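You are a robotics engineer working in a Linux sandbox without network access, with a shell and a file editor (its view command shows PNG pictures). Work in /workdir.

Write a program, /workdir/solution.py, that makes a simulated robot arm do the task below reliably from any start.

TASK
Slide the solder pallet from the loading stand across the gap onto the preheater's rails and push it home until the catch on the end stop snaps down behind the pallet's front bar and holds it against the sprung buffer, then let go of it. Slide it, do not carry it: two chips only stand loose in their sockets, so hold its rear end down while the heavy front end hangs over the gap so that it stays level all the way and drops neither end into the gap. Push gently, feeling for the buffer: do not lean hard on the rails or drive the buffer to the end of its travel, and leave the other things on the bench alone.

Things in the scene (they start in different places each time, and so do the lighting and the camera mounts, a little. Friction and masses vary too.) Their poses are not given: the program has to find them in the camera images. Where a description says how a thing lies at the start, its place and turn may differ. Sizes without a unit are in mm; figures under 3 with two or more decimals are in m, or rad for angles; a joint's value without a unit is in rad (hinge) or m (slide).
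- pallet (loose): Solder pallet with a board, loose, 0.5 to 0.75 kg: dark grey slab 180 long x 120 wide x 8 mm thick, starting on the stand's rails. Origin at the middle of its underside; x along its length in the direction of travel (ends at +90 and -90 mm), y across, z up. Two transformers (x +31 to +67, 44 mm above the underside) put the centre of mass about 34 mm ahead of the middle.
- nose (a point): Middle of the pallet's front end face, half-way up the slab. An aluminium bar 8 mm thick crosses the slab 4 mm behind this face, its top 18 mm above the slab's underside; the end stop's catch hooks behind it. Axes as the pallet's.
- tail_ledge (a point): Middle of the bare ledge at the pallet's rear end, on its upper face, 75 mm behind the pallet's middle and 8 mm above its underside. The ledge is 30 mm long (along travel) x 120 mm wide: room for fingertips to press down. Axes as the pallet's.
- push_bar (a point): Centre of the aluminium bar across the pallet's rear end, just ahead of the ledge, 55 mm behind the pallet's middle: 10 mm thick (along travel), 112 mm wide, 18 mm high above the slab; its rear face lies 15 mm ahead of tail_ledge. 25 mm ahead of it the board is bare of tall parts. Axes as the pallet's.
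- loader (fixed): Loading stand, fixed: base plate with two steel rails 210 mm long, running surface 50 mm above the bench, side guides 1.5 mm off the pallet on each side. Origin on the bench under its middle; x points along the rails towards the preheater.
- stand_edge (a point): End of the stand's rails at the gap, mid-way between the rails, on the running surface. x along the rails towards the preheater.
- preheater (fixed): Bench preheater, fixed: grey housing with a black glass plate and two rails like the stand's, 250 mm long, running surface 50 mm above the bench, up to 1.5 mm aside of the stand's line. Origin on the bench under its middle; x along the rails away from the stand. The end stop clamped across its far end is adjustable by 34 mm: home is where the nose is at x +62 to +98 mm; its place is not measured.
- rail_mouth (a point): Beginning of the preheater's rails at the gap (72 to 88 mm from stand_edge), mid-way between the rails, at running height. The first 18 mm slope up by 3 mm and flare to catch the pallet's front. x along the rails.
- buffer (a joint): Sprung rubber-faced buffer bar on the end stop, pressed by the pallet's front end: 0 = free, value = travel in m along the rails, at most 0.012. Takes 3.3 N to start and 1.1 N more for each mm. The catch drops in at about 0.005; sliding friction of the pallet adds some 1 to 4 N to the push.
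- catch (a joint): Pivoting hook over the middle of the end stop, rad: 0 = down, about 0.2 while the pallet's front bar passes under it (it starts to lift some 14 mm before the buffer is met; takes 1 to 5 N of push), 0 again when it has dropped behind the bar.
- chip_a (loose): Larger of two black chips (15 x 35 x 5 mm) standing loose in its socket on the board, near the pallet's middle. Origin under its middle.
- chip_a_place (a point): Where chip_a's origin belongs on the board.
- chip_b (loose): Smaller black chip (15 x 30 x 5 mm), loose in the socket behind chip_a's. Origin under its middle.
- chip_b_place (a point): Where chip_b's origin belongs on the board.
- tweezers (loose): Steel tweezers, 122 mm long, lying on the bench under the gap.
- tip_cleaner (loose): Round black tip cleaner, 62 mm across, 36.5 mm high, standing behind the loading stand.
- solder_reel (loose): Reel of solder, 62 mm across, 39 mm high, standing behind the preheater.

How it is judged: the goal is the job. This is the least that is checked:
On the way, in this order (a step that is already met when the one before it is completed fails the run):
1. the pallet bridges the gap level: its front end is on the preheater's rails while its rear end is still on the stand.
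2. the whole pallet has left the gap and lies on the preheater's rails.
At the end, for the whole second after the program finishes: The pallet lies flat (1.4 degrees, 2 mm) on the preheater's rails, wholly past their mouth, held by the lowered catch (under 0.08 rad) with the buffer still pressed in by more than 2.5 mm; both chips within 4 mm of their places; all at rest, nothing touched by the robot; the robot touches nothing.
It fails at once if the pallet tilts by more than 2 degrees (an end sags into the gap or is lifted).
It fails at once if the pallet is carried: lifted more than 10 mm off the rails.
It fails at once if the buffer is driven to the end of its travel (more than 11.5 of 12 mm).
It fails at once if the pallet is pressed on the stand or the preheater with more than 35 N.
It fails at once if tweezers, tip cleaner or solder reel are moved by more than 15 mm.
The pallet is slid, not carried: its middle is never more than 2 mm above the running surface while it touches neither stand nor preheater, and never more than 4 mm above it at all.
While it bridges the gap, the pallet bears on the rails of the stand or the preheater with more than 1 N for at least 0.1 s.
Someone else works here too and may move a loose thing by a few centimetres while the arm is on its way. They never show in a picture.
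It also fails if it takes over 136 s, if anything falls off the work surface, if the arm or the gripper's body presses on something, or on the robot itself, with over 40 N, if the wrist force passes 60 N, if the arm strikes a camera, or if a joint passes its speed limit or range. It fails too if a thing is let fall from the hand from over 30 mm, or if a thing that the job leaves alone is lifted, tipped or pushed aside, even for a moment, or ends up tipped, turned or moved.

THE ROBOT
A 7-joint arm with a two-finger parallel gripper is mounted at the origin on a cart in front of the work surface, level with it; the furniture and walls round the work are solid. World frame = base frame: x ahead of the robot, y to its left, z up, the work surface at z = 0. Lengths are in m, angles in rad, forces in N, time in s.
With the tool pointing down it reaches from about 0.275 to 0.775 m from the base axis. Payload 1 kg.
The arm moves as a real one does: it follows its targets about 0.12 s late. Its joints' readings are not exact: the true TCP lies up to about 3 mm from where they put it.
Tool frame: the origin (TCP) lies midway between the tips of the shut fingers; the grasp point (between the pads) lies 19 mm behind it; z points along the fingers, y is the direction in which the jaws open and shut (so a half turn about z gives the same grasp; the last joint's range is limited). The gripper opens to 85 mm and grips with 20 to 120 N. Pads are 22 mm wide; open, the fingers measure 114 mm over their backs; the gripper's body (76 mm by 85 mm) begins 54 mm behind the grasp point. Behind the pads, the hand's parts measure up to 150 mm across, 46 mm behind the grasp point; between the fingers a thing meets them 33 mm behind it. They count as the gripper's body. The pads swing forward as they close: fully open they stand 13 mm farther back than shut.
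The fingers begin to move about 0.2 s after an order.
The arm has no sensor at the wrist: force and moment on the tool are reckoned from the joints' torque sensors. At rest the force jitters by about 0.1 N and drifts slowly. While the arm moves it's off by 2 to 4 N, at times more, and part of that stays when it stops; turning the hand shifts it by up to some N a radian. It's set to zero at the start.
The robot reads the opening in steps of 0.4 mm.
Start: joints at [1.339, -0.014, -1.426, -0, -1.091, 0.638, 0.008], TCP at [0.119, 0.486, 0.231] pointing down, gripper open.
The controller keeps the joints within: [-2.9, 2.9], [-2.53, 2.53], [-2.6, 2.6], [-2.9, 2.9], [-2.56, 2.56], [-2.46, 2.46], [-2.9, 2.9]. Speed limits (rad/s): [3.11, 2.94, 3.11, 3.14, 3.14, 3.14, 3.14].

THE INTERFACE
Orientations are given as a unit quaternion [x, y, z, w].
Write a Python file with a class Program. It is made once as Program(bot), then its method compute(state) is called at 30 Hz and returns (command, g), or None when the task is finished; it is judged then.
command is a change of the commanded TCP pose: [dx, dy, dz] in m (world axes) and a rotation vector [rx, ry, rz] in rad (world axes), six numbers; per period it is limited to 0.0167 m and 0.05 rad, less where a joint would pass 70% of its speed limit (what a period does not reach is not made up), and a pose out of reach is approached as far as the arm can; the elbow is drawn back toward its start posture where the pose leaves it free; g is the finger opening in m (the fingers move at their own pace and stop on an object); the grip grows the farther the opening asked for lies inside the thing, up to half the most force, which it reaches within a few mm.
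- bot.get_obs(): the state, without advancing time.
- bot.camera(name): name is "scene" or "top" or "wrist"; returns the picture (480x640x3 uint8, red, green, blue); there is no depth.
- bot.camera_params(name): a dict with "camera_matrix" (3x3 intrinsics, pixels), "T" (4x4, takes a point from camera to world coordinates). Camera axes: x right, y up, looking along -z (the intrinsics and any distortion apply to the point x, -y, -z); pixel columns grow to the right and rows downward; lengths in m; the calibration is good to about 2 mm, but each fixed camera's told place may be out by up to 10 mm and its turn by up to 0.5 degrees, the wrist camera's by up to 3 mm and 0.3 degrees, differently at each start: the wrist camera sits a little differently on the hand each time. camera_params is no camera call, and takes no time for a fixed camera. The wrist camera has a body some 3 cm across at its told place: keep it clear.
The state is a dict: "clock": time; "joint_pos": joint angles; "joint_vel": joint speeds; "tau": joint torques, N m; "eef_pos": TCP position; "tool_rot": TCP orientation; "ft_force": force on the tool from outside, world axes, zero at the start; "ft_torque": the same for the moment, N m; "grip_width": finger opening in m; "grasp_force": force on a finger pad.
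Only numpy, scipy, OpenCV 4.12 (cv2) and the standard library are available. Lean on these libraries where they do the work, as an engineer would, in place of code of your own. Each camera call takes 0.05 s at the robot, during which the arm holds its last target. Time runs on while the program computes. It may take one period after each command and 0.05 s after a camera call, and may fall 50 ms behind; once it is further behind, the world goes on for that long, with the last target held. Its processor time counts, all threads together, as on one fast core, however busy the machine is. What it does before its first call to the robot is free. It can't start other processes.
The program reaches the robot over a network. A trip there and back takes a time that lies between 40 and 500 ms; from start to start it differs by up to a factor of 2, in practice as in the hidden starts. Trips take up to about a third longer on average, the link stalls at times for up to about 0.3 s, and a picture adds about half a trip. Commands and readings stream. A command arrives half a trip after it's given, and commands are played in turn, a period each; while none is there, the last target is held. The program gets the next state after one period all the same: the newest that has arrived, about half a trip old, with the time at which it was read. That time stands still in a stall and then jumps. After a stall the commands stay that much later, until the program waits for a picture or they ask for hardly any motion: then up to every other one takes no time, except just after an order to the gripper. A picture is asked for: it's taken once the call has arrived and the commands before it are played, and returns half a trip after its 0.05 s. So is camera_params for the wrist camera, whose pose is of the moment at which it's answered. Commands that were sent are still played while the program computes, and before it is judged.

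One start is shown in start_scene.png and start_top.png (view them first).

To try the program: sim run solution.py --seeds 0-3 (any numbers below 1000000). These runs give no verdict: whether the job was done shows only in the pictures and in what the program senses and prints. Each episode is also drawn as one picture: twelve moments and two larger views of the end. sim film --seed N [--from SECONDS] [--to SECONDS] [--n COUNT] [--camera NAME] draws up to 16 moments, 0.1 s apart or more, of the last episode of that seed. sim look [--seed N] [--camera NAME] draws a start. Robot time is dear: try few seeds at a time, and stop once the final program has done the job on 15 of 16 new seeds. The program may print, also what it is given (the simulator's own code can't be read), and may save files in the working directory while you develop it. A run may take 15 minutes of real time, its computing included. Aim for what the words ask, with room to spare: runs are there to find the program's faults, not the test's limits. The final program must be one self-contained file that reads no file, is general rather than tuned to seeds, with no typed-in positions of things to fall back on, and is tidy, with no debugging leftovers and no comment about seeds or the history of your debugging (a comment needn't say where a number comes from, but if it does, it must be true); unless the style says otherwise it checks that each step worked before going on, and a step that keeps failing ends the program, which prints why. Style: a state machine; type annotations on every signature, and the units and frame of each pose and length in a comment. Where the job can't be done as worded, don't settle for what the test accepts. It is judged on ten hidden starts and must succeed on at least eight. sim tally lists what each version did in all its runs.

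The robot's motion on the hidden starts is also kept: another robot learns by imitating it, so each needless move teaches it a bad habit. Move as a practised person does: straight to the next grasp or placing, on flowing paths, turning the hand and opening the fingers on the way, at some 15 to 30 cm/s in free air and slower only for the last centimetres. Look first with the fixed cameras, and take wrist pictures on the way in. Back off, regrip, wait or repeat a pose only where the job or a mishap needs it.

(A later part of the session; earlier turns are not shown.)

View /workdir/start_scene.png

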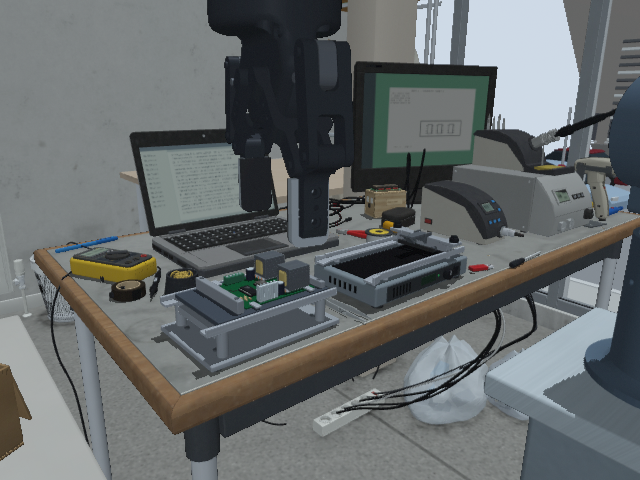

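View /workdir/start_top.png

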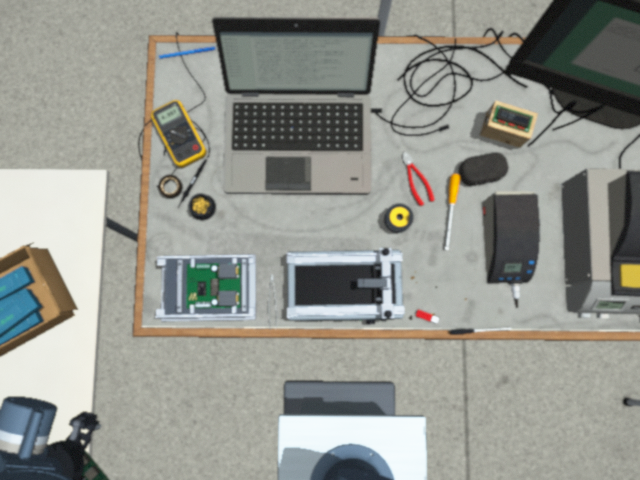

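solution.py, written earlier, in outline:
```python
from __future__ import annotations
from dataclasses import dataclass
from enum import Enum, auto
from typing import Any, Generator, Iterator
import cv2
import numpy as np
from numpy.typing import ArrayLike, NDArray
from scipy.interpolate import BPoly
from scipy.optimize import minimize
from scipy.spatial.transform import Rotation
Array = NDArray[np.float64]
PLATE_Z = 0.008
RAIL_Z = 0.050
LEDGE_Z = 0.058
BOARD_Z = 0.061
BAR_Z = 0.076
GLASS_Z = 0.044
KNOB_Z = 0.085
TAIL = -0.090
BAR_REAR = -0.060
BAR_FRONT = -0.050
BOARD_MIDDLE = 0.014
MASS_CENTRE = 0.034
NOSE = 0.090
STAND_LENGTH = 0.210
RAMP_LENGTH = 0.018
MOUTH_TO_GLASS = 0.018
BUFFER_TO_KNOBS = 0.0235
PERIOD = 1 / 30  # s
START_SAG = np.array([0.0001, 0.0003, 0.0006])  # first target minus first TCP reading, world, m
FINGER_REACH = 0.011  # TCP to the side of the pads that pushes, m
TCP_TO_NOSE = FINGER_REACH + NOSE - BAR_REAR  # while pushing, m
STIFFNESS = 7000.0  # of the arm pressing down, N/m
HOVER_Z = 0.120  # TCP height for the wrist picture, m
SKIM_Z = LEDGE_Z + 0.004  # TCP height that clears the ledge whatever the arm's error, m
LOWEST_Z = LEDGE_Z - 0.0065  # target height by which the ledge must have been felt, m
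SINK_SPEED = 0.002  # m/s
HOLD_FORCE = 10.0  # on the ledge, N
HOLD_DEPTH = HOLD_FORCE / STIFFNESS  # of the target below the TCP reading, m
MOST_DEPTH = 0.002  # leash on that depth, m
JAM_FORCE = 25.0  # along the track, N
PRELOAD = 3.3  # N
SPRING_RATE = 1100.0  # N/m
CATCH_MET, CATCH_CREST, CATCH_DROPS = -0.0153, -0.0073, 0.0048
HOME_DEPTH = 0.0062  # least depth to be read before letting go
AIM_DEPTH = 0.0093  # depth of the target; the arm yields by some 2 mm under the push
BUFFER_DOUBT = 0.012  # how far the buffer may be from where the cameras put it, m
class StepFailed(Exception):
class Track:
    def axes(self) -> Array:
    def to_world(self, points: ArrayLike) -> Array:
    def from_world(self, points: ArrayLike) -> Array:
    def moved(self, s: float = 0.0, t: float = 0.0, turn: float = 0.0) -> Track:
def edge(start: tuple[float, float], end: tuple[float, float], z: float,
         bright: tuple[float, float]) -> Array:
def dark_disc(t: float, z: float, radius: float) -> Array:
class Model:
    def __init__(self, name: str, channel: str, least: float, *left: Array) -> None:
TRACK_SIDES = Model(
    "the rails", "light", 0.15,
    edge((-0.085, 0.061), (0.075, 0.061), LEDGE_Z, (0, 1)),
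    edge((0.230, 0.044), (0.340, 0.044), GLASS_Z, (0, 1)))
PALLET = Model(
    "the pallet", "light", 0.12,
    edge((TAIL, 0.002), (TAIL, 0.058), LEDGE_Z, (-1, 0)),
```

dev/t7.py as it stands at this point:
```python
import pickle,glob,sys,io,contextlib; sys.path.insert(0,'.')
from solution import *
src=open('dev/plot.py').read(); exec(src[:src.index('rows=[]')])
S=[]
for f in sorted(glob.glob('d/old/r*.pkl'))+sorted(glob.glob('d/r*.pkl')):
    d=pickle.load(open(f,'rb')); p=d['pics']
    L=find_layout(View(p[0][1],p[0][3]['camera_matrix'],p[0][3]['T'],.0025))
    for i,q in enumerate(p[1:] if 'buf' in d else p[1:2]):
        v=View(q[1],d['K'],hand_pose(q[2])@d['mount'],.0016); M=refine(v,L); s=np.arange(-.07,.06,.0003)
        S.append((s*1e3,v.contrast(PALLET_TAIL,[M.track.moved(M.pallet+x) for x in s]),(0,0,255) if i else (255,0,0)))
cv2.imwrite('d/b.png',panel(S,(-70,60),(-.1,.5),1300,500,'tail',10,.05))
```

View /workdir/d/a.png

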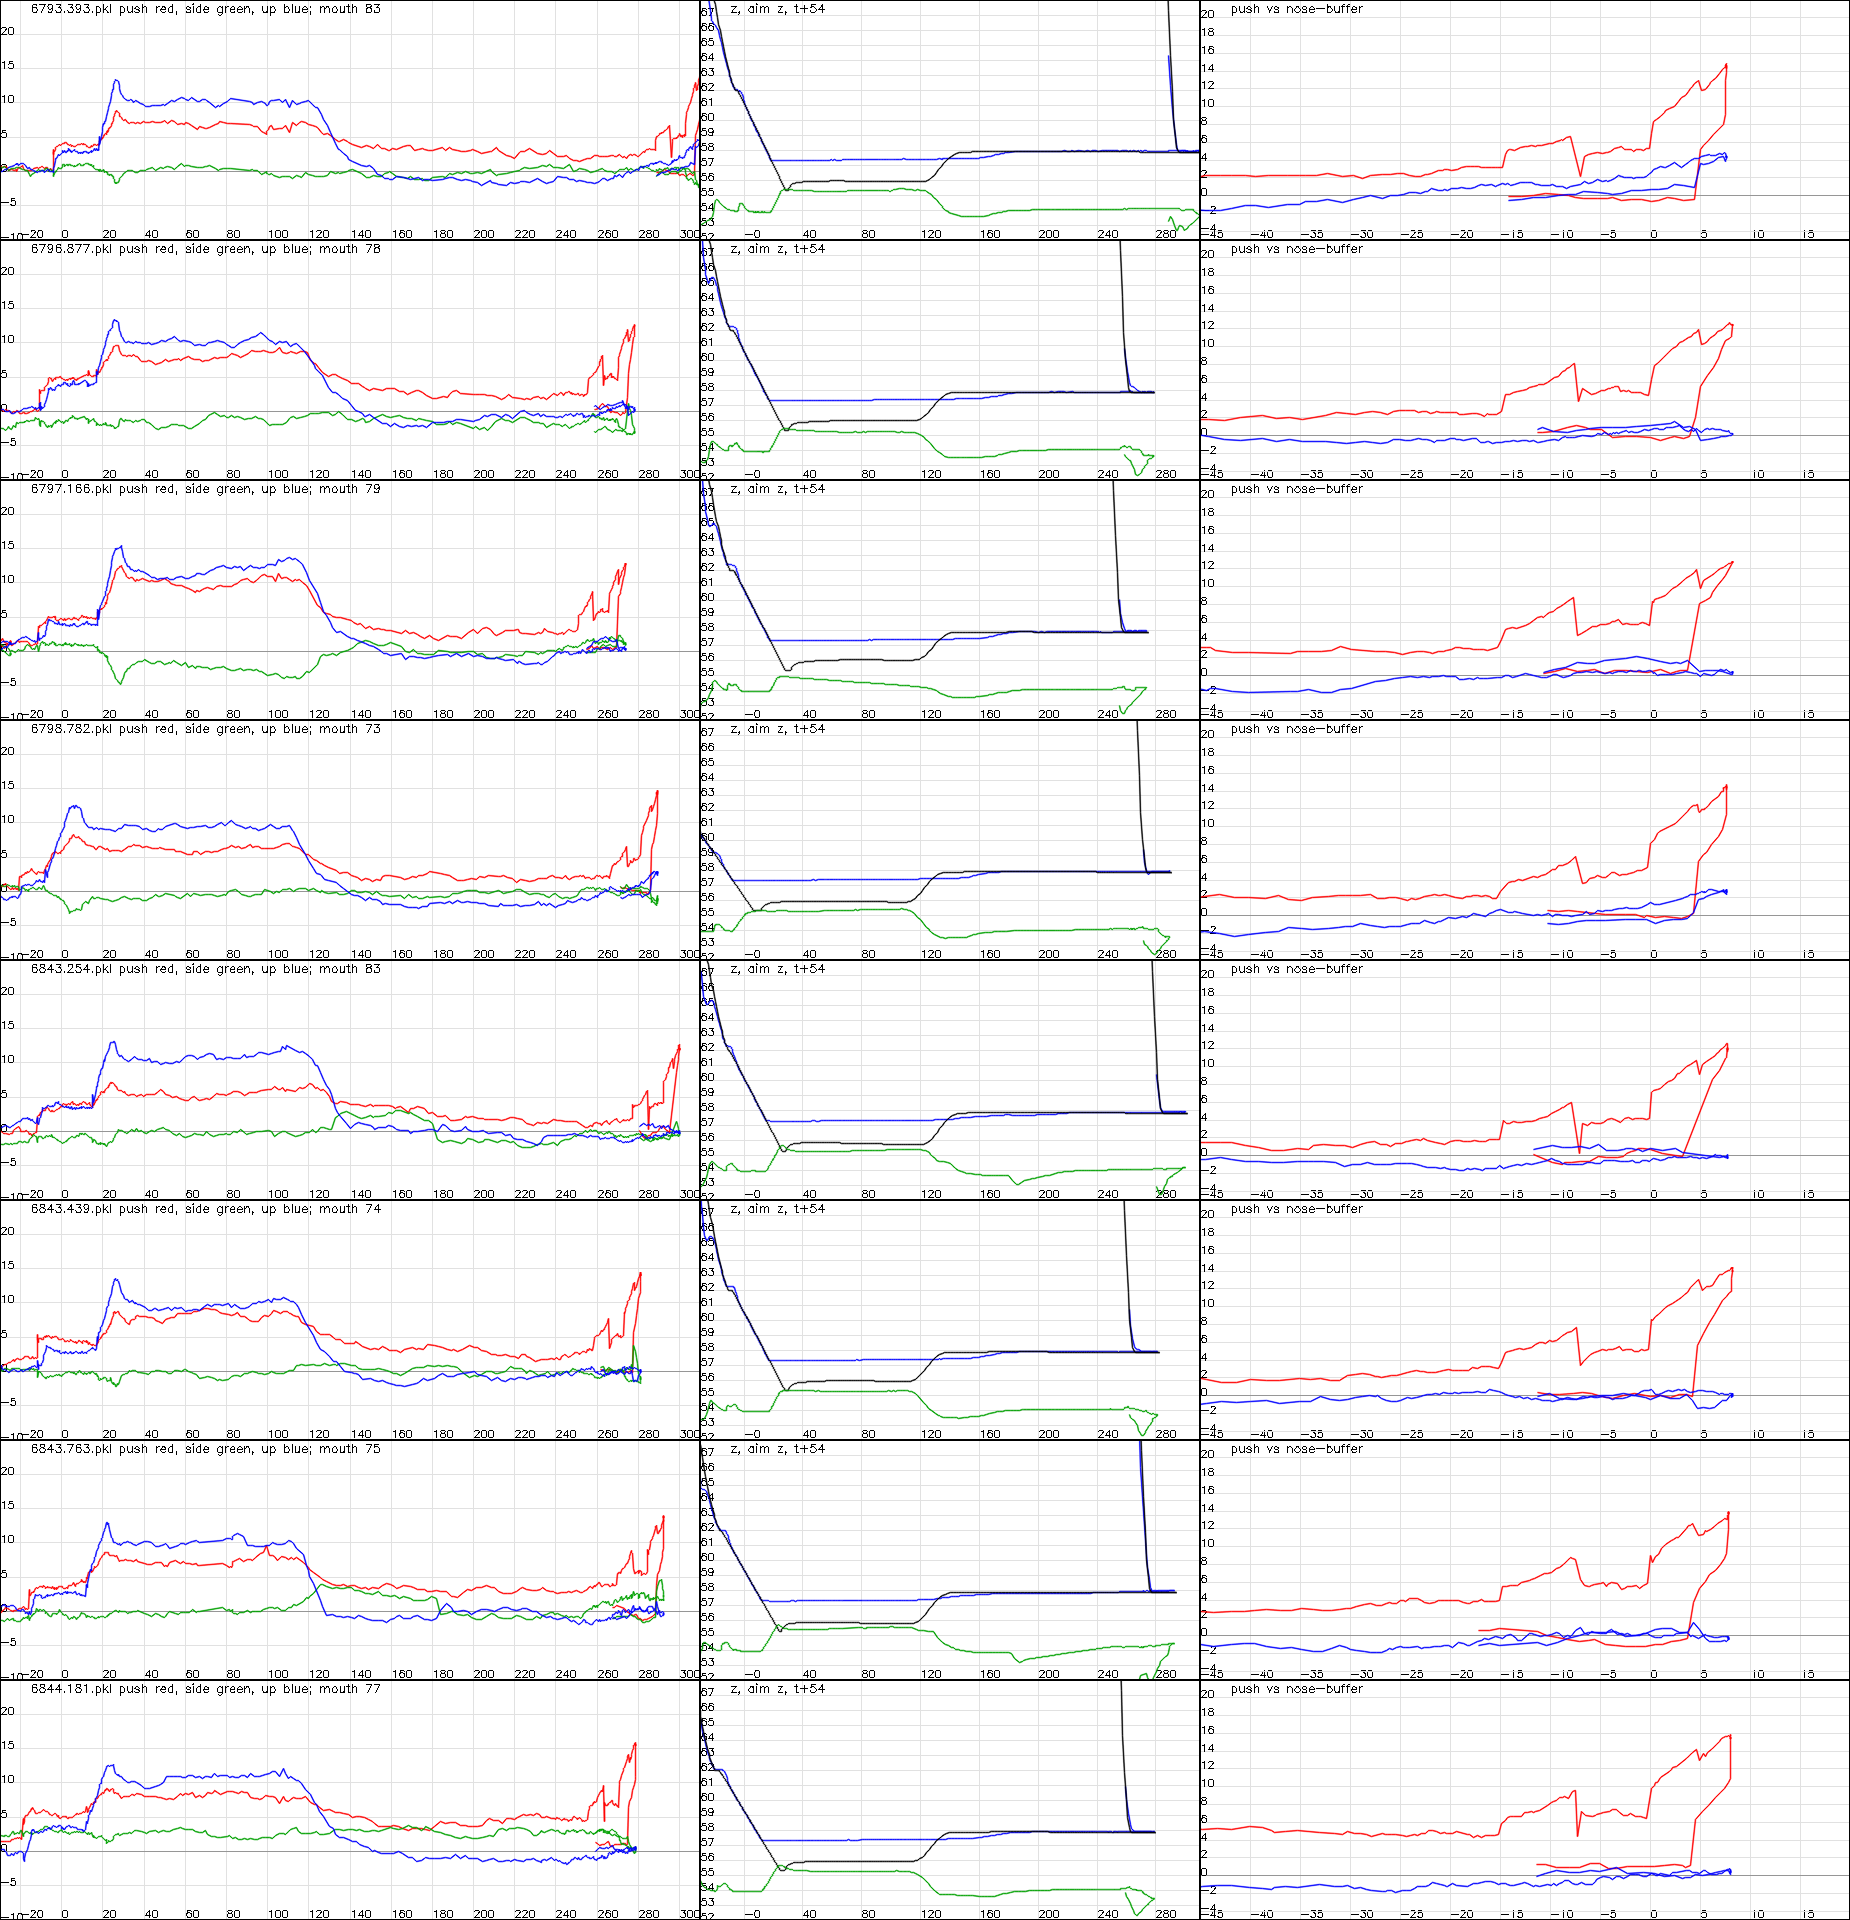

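```bash
cd /workdir; cat > dev/t7.py <<'E'
import pickle,glob,sys,io,contextlib; sys.path.insert(0,'.')
from solution import *
src=open('dev/plot.py').read(); exec(src[:src.index('rows=[]')])
S=[]
for f in sorted(glob.glob('d/r*.pkl')):
    d=pickle.load(open(f,'rb')); p=d['pics']
    L=find_layout(View(p[0][1],p[0][3]['camera_matrix'],p[0][3]['T'],.0025)); q=p[1]
    v=View(q[1],d['K'],hand_pose(q[2])@d['mount'],.0016); M=refine(v,L); s=np.arange(-.07,.06,.0003); print(f,L.pallet,M.pallet)
    bad='6798' in f
    S.append((s*1e3,v.contrast(PALLET_TAIL,[M.track.moved(M.pallet+x) for x in s]),(0,0,255) if bad else (255,0,0)))
    if bad: o=cv2.resize(np.hstack([v.rgb[140:400,140:500,::-1],cv2.cvtColor(np.clip(128+v.channels['tint']*150,0,255).astype(np.uint8),cv2.COLOR_GRAY2RGB)[140:400,140:500]]),None,fx=2,fy=2)
cv2.imwrite('d/b.png',np.vstack([o,panel(S,(-70,60),(-.1,.5),1440,400,'tail',10,.05)]))
E
python3 dev/t7.py
```

View /workdir/d/b.png

```text
d/r1799226793.393.pkl -0.0955 -0.09510000000000271
d/r1799226796.877.pkl -0.1005 -0.09850000000000243
d/r1799226797.166.pkl -0.0995 -0.09878000000000192
d/r1799226798.782.pkl -0.11100000000000002 -0.13300000000000228
d/r1799226843.254.pkl -0.1015 -0.0998200000000022
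d/r1799226843.439.pkl -0.10200000000000001 -0.0996800000000026
d/r1799226843.763.pkl -0.10850000000000001 -0.10554000000000305
d/r1799226844.181.pkl -0.11150000000000002 -0.10886000000000201
```

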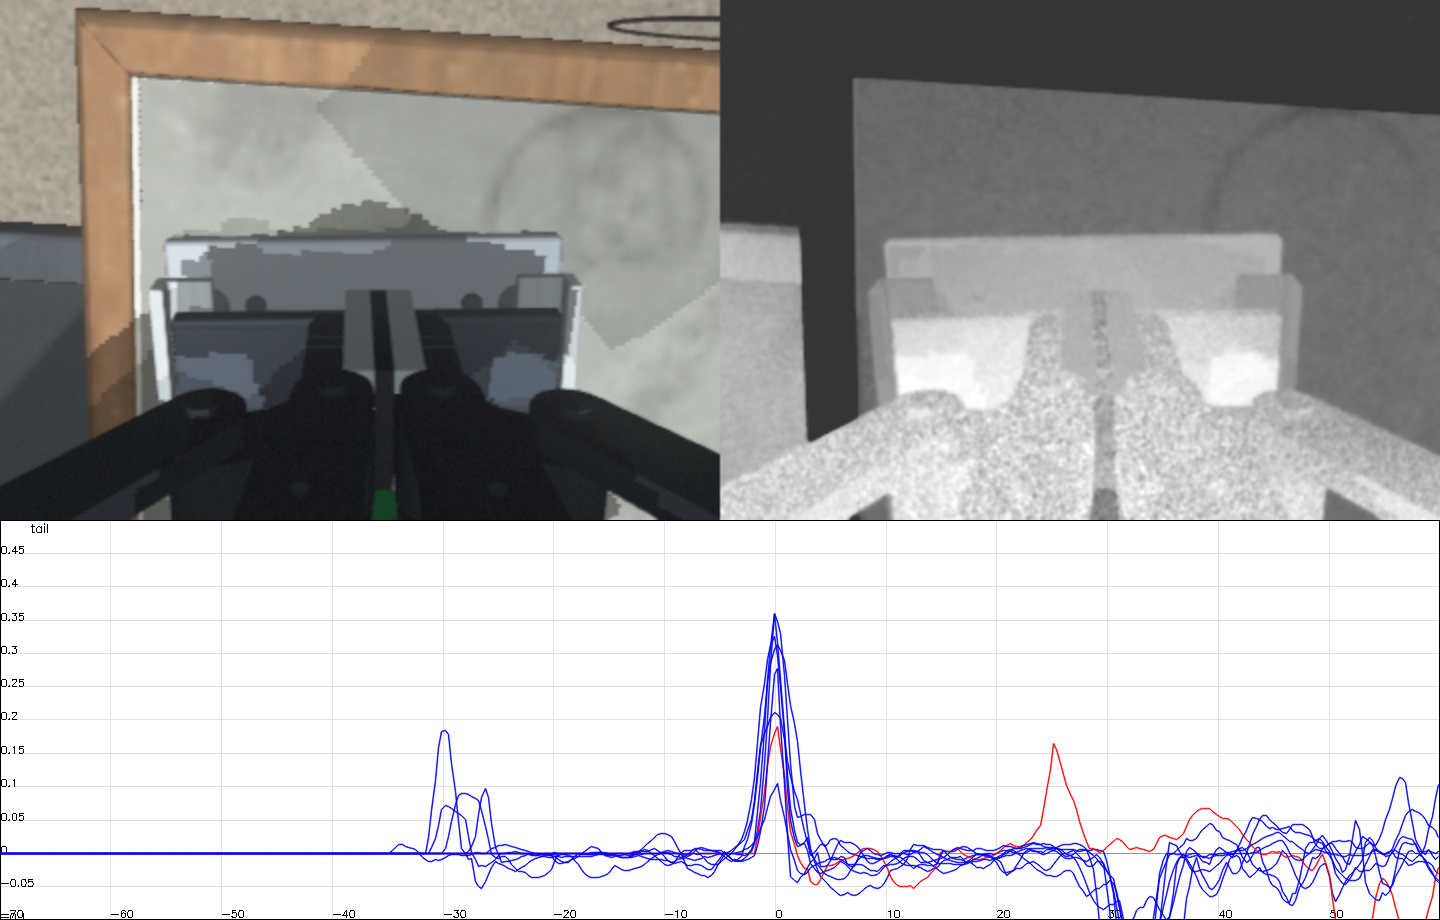

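```bash
cd /workdir; cat > dev/t8.py <<'E'
import pickle,glob,sys; sys.path.insert(0,'.')
from solution import *
src=open('dev/plot.py').read(); exec(src[:src.index('rows=[]')])
S={k:[] for k in 'abcd'}; Rr={k:[] for k in 'abcd'}
for f in sorted(glob.glob('d/old/r*.pkl'))+sorted(glob.glob('d/r*.pkl')):
    d=pickle.load(open(f,'rb')); p=d['pics']
    L=find_layout(View(p[0][1],p[0][3]['camera_matrix'],p[0][3]['T'],.0025))
    for i,q in enumerate(p[1:] if 'buf' in d else p[1:2]):
        v=View(q[1],d['K'],hand_pose(q[2])@d['mount'],.0016); M=refine(v,L); s=np.arange(-.07,.06,.0003)
        x0=M.pallet+(.0252 if '6798' in f else 0); fr=[M.track.moved(x0+x) for x in s]
        def c(ch):
            v.channels['x']=ch.astype(np.float32); PALLET_TAIL.channel='x'; r=v.contrast(PALLET_TAIL,fr); PALLET_TAIL.channel='slab'; return r
        dk=c(-v.channels['light']); sl=c(v.channels['slab']); ti=c(v.channels['tint'])
        for k,y in zip('abcd',(dk,c(v.channels['slab']-v.channels['light']),np.sqrt(dk.clip(0)*sl.clip(0)),c(v.channels['tint']*.5-v.channels['light']))):
            S[k].append((s*1e3,y,(0,0,255) if i else (255,0,0))); Rr[k].append((y[abs(s)<.003].max(),y[(abs(s)>.005)].max(),y[s<-.005].max()))
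for k in Rr: r=np.array(Rr[k]); print(k,'true min %.2f false max %.2f behind max %.2f worst ratio %.2f'%(r[:,0].min(),r[:,1].max(),r[:,2].max(),(r[:,0]/r[:,1]).min()),len(r))
cv2.imwrite('d/b.png',np.vstack([panel(S[k],(-70,60),(-.1,.9),1300,280,k,10,.1) for k in 'abcd']))
E
python3 dev/t8.py
```

View /workdir/d/b.png

```text
a true min 0.40 false max 0.46 behind max 0.35 worst ratio 1.08 27
b true min 0.44 false max 0.48 behind max 0.42 worst ratio 1.15 27
c true min 0.10 false max 0.16 behind max 0.09 worst ratio 1.00 27
d true min 0.42 false max 0.47 behind max 0.47 worst ratio 1.10 27
```

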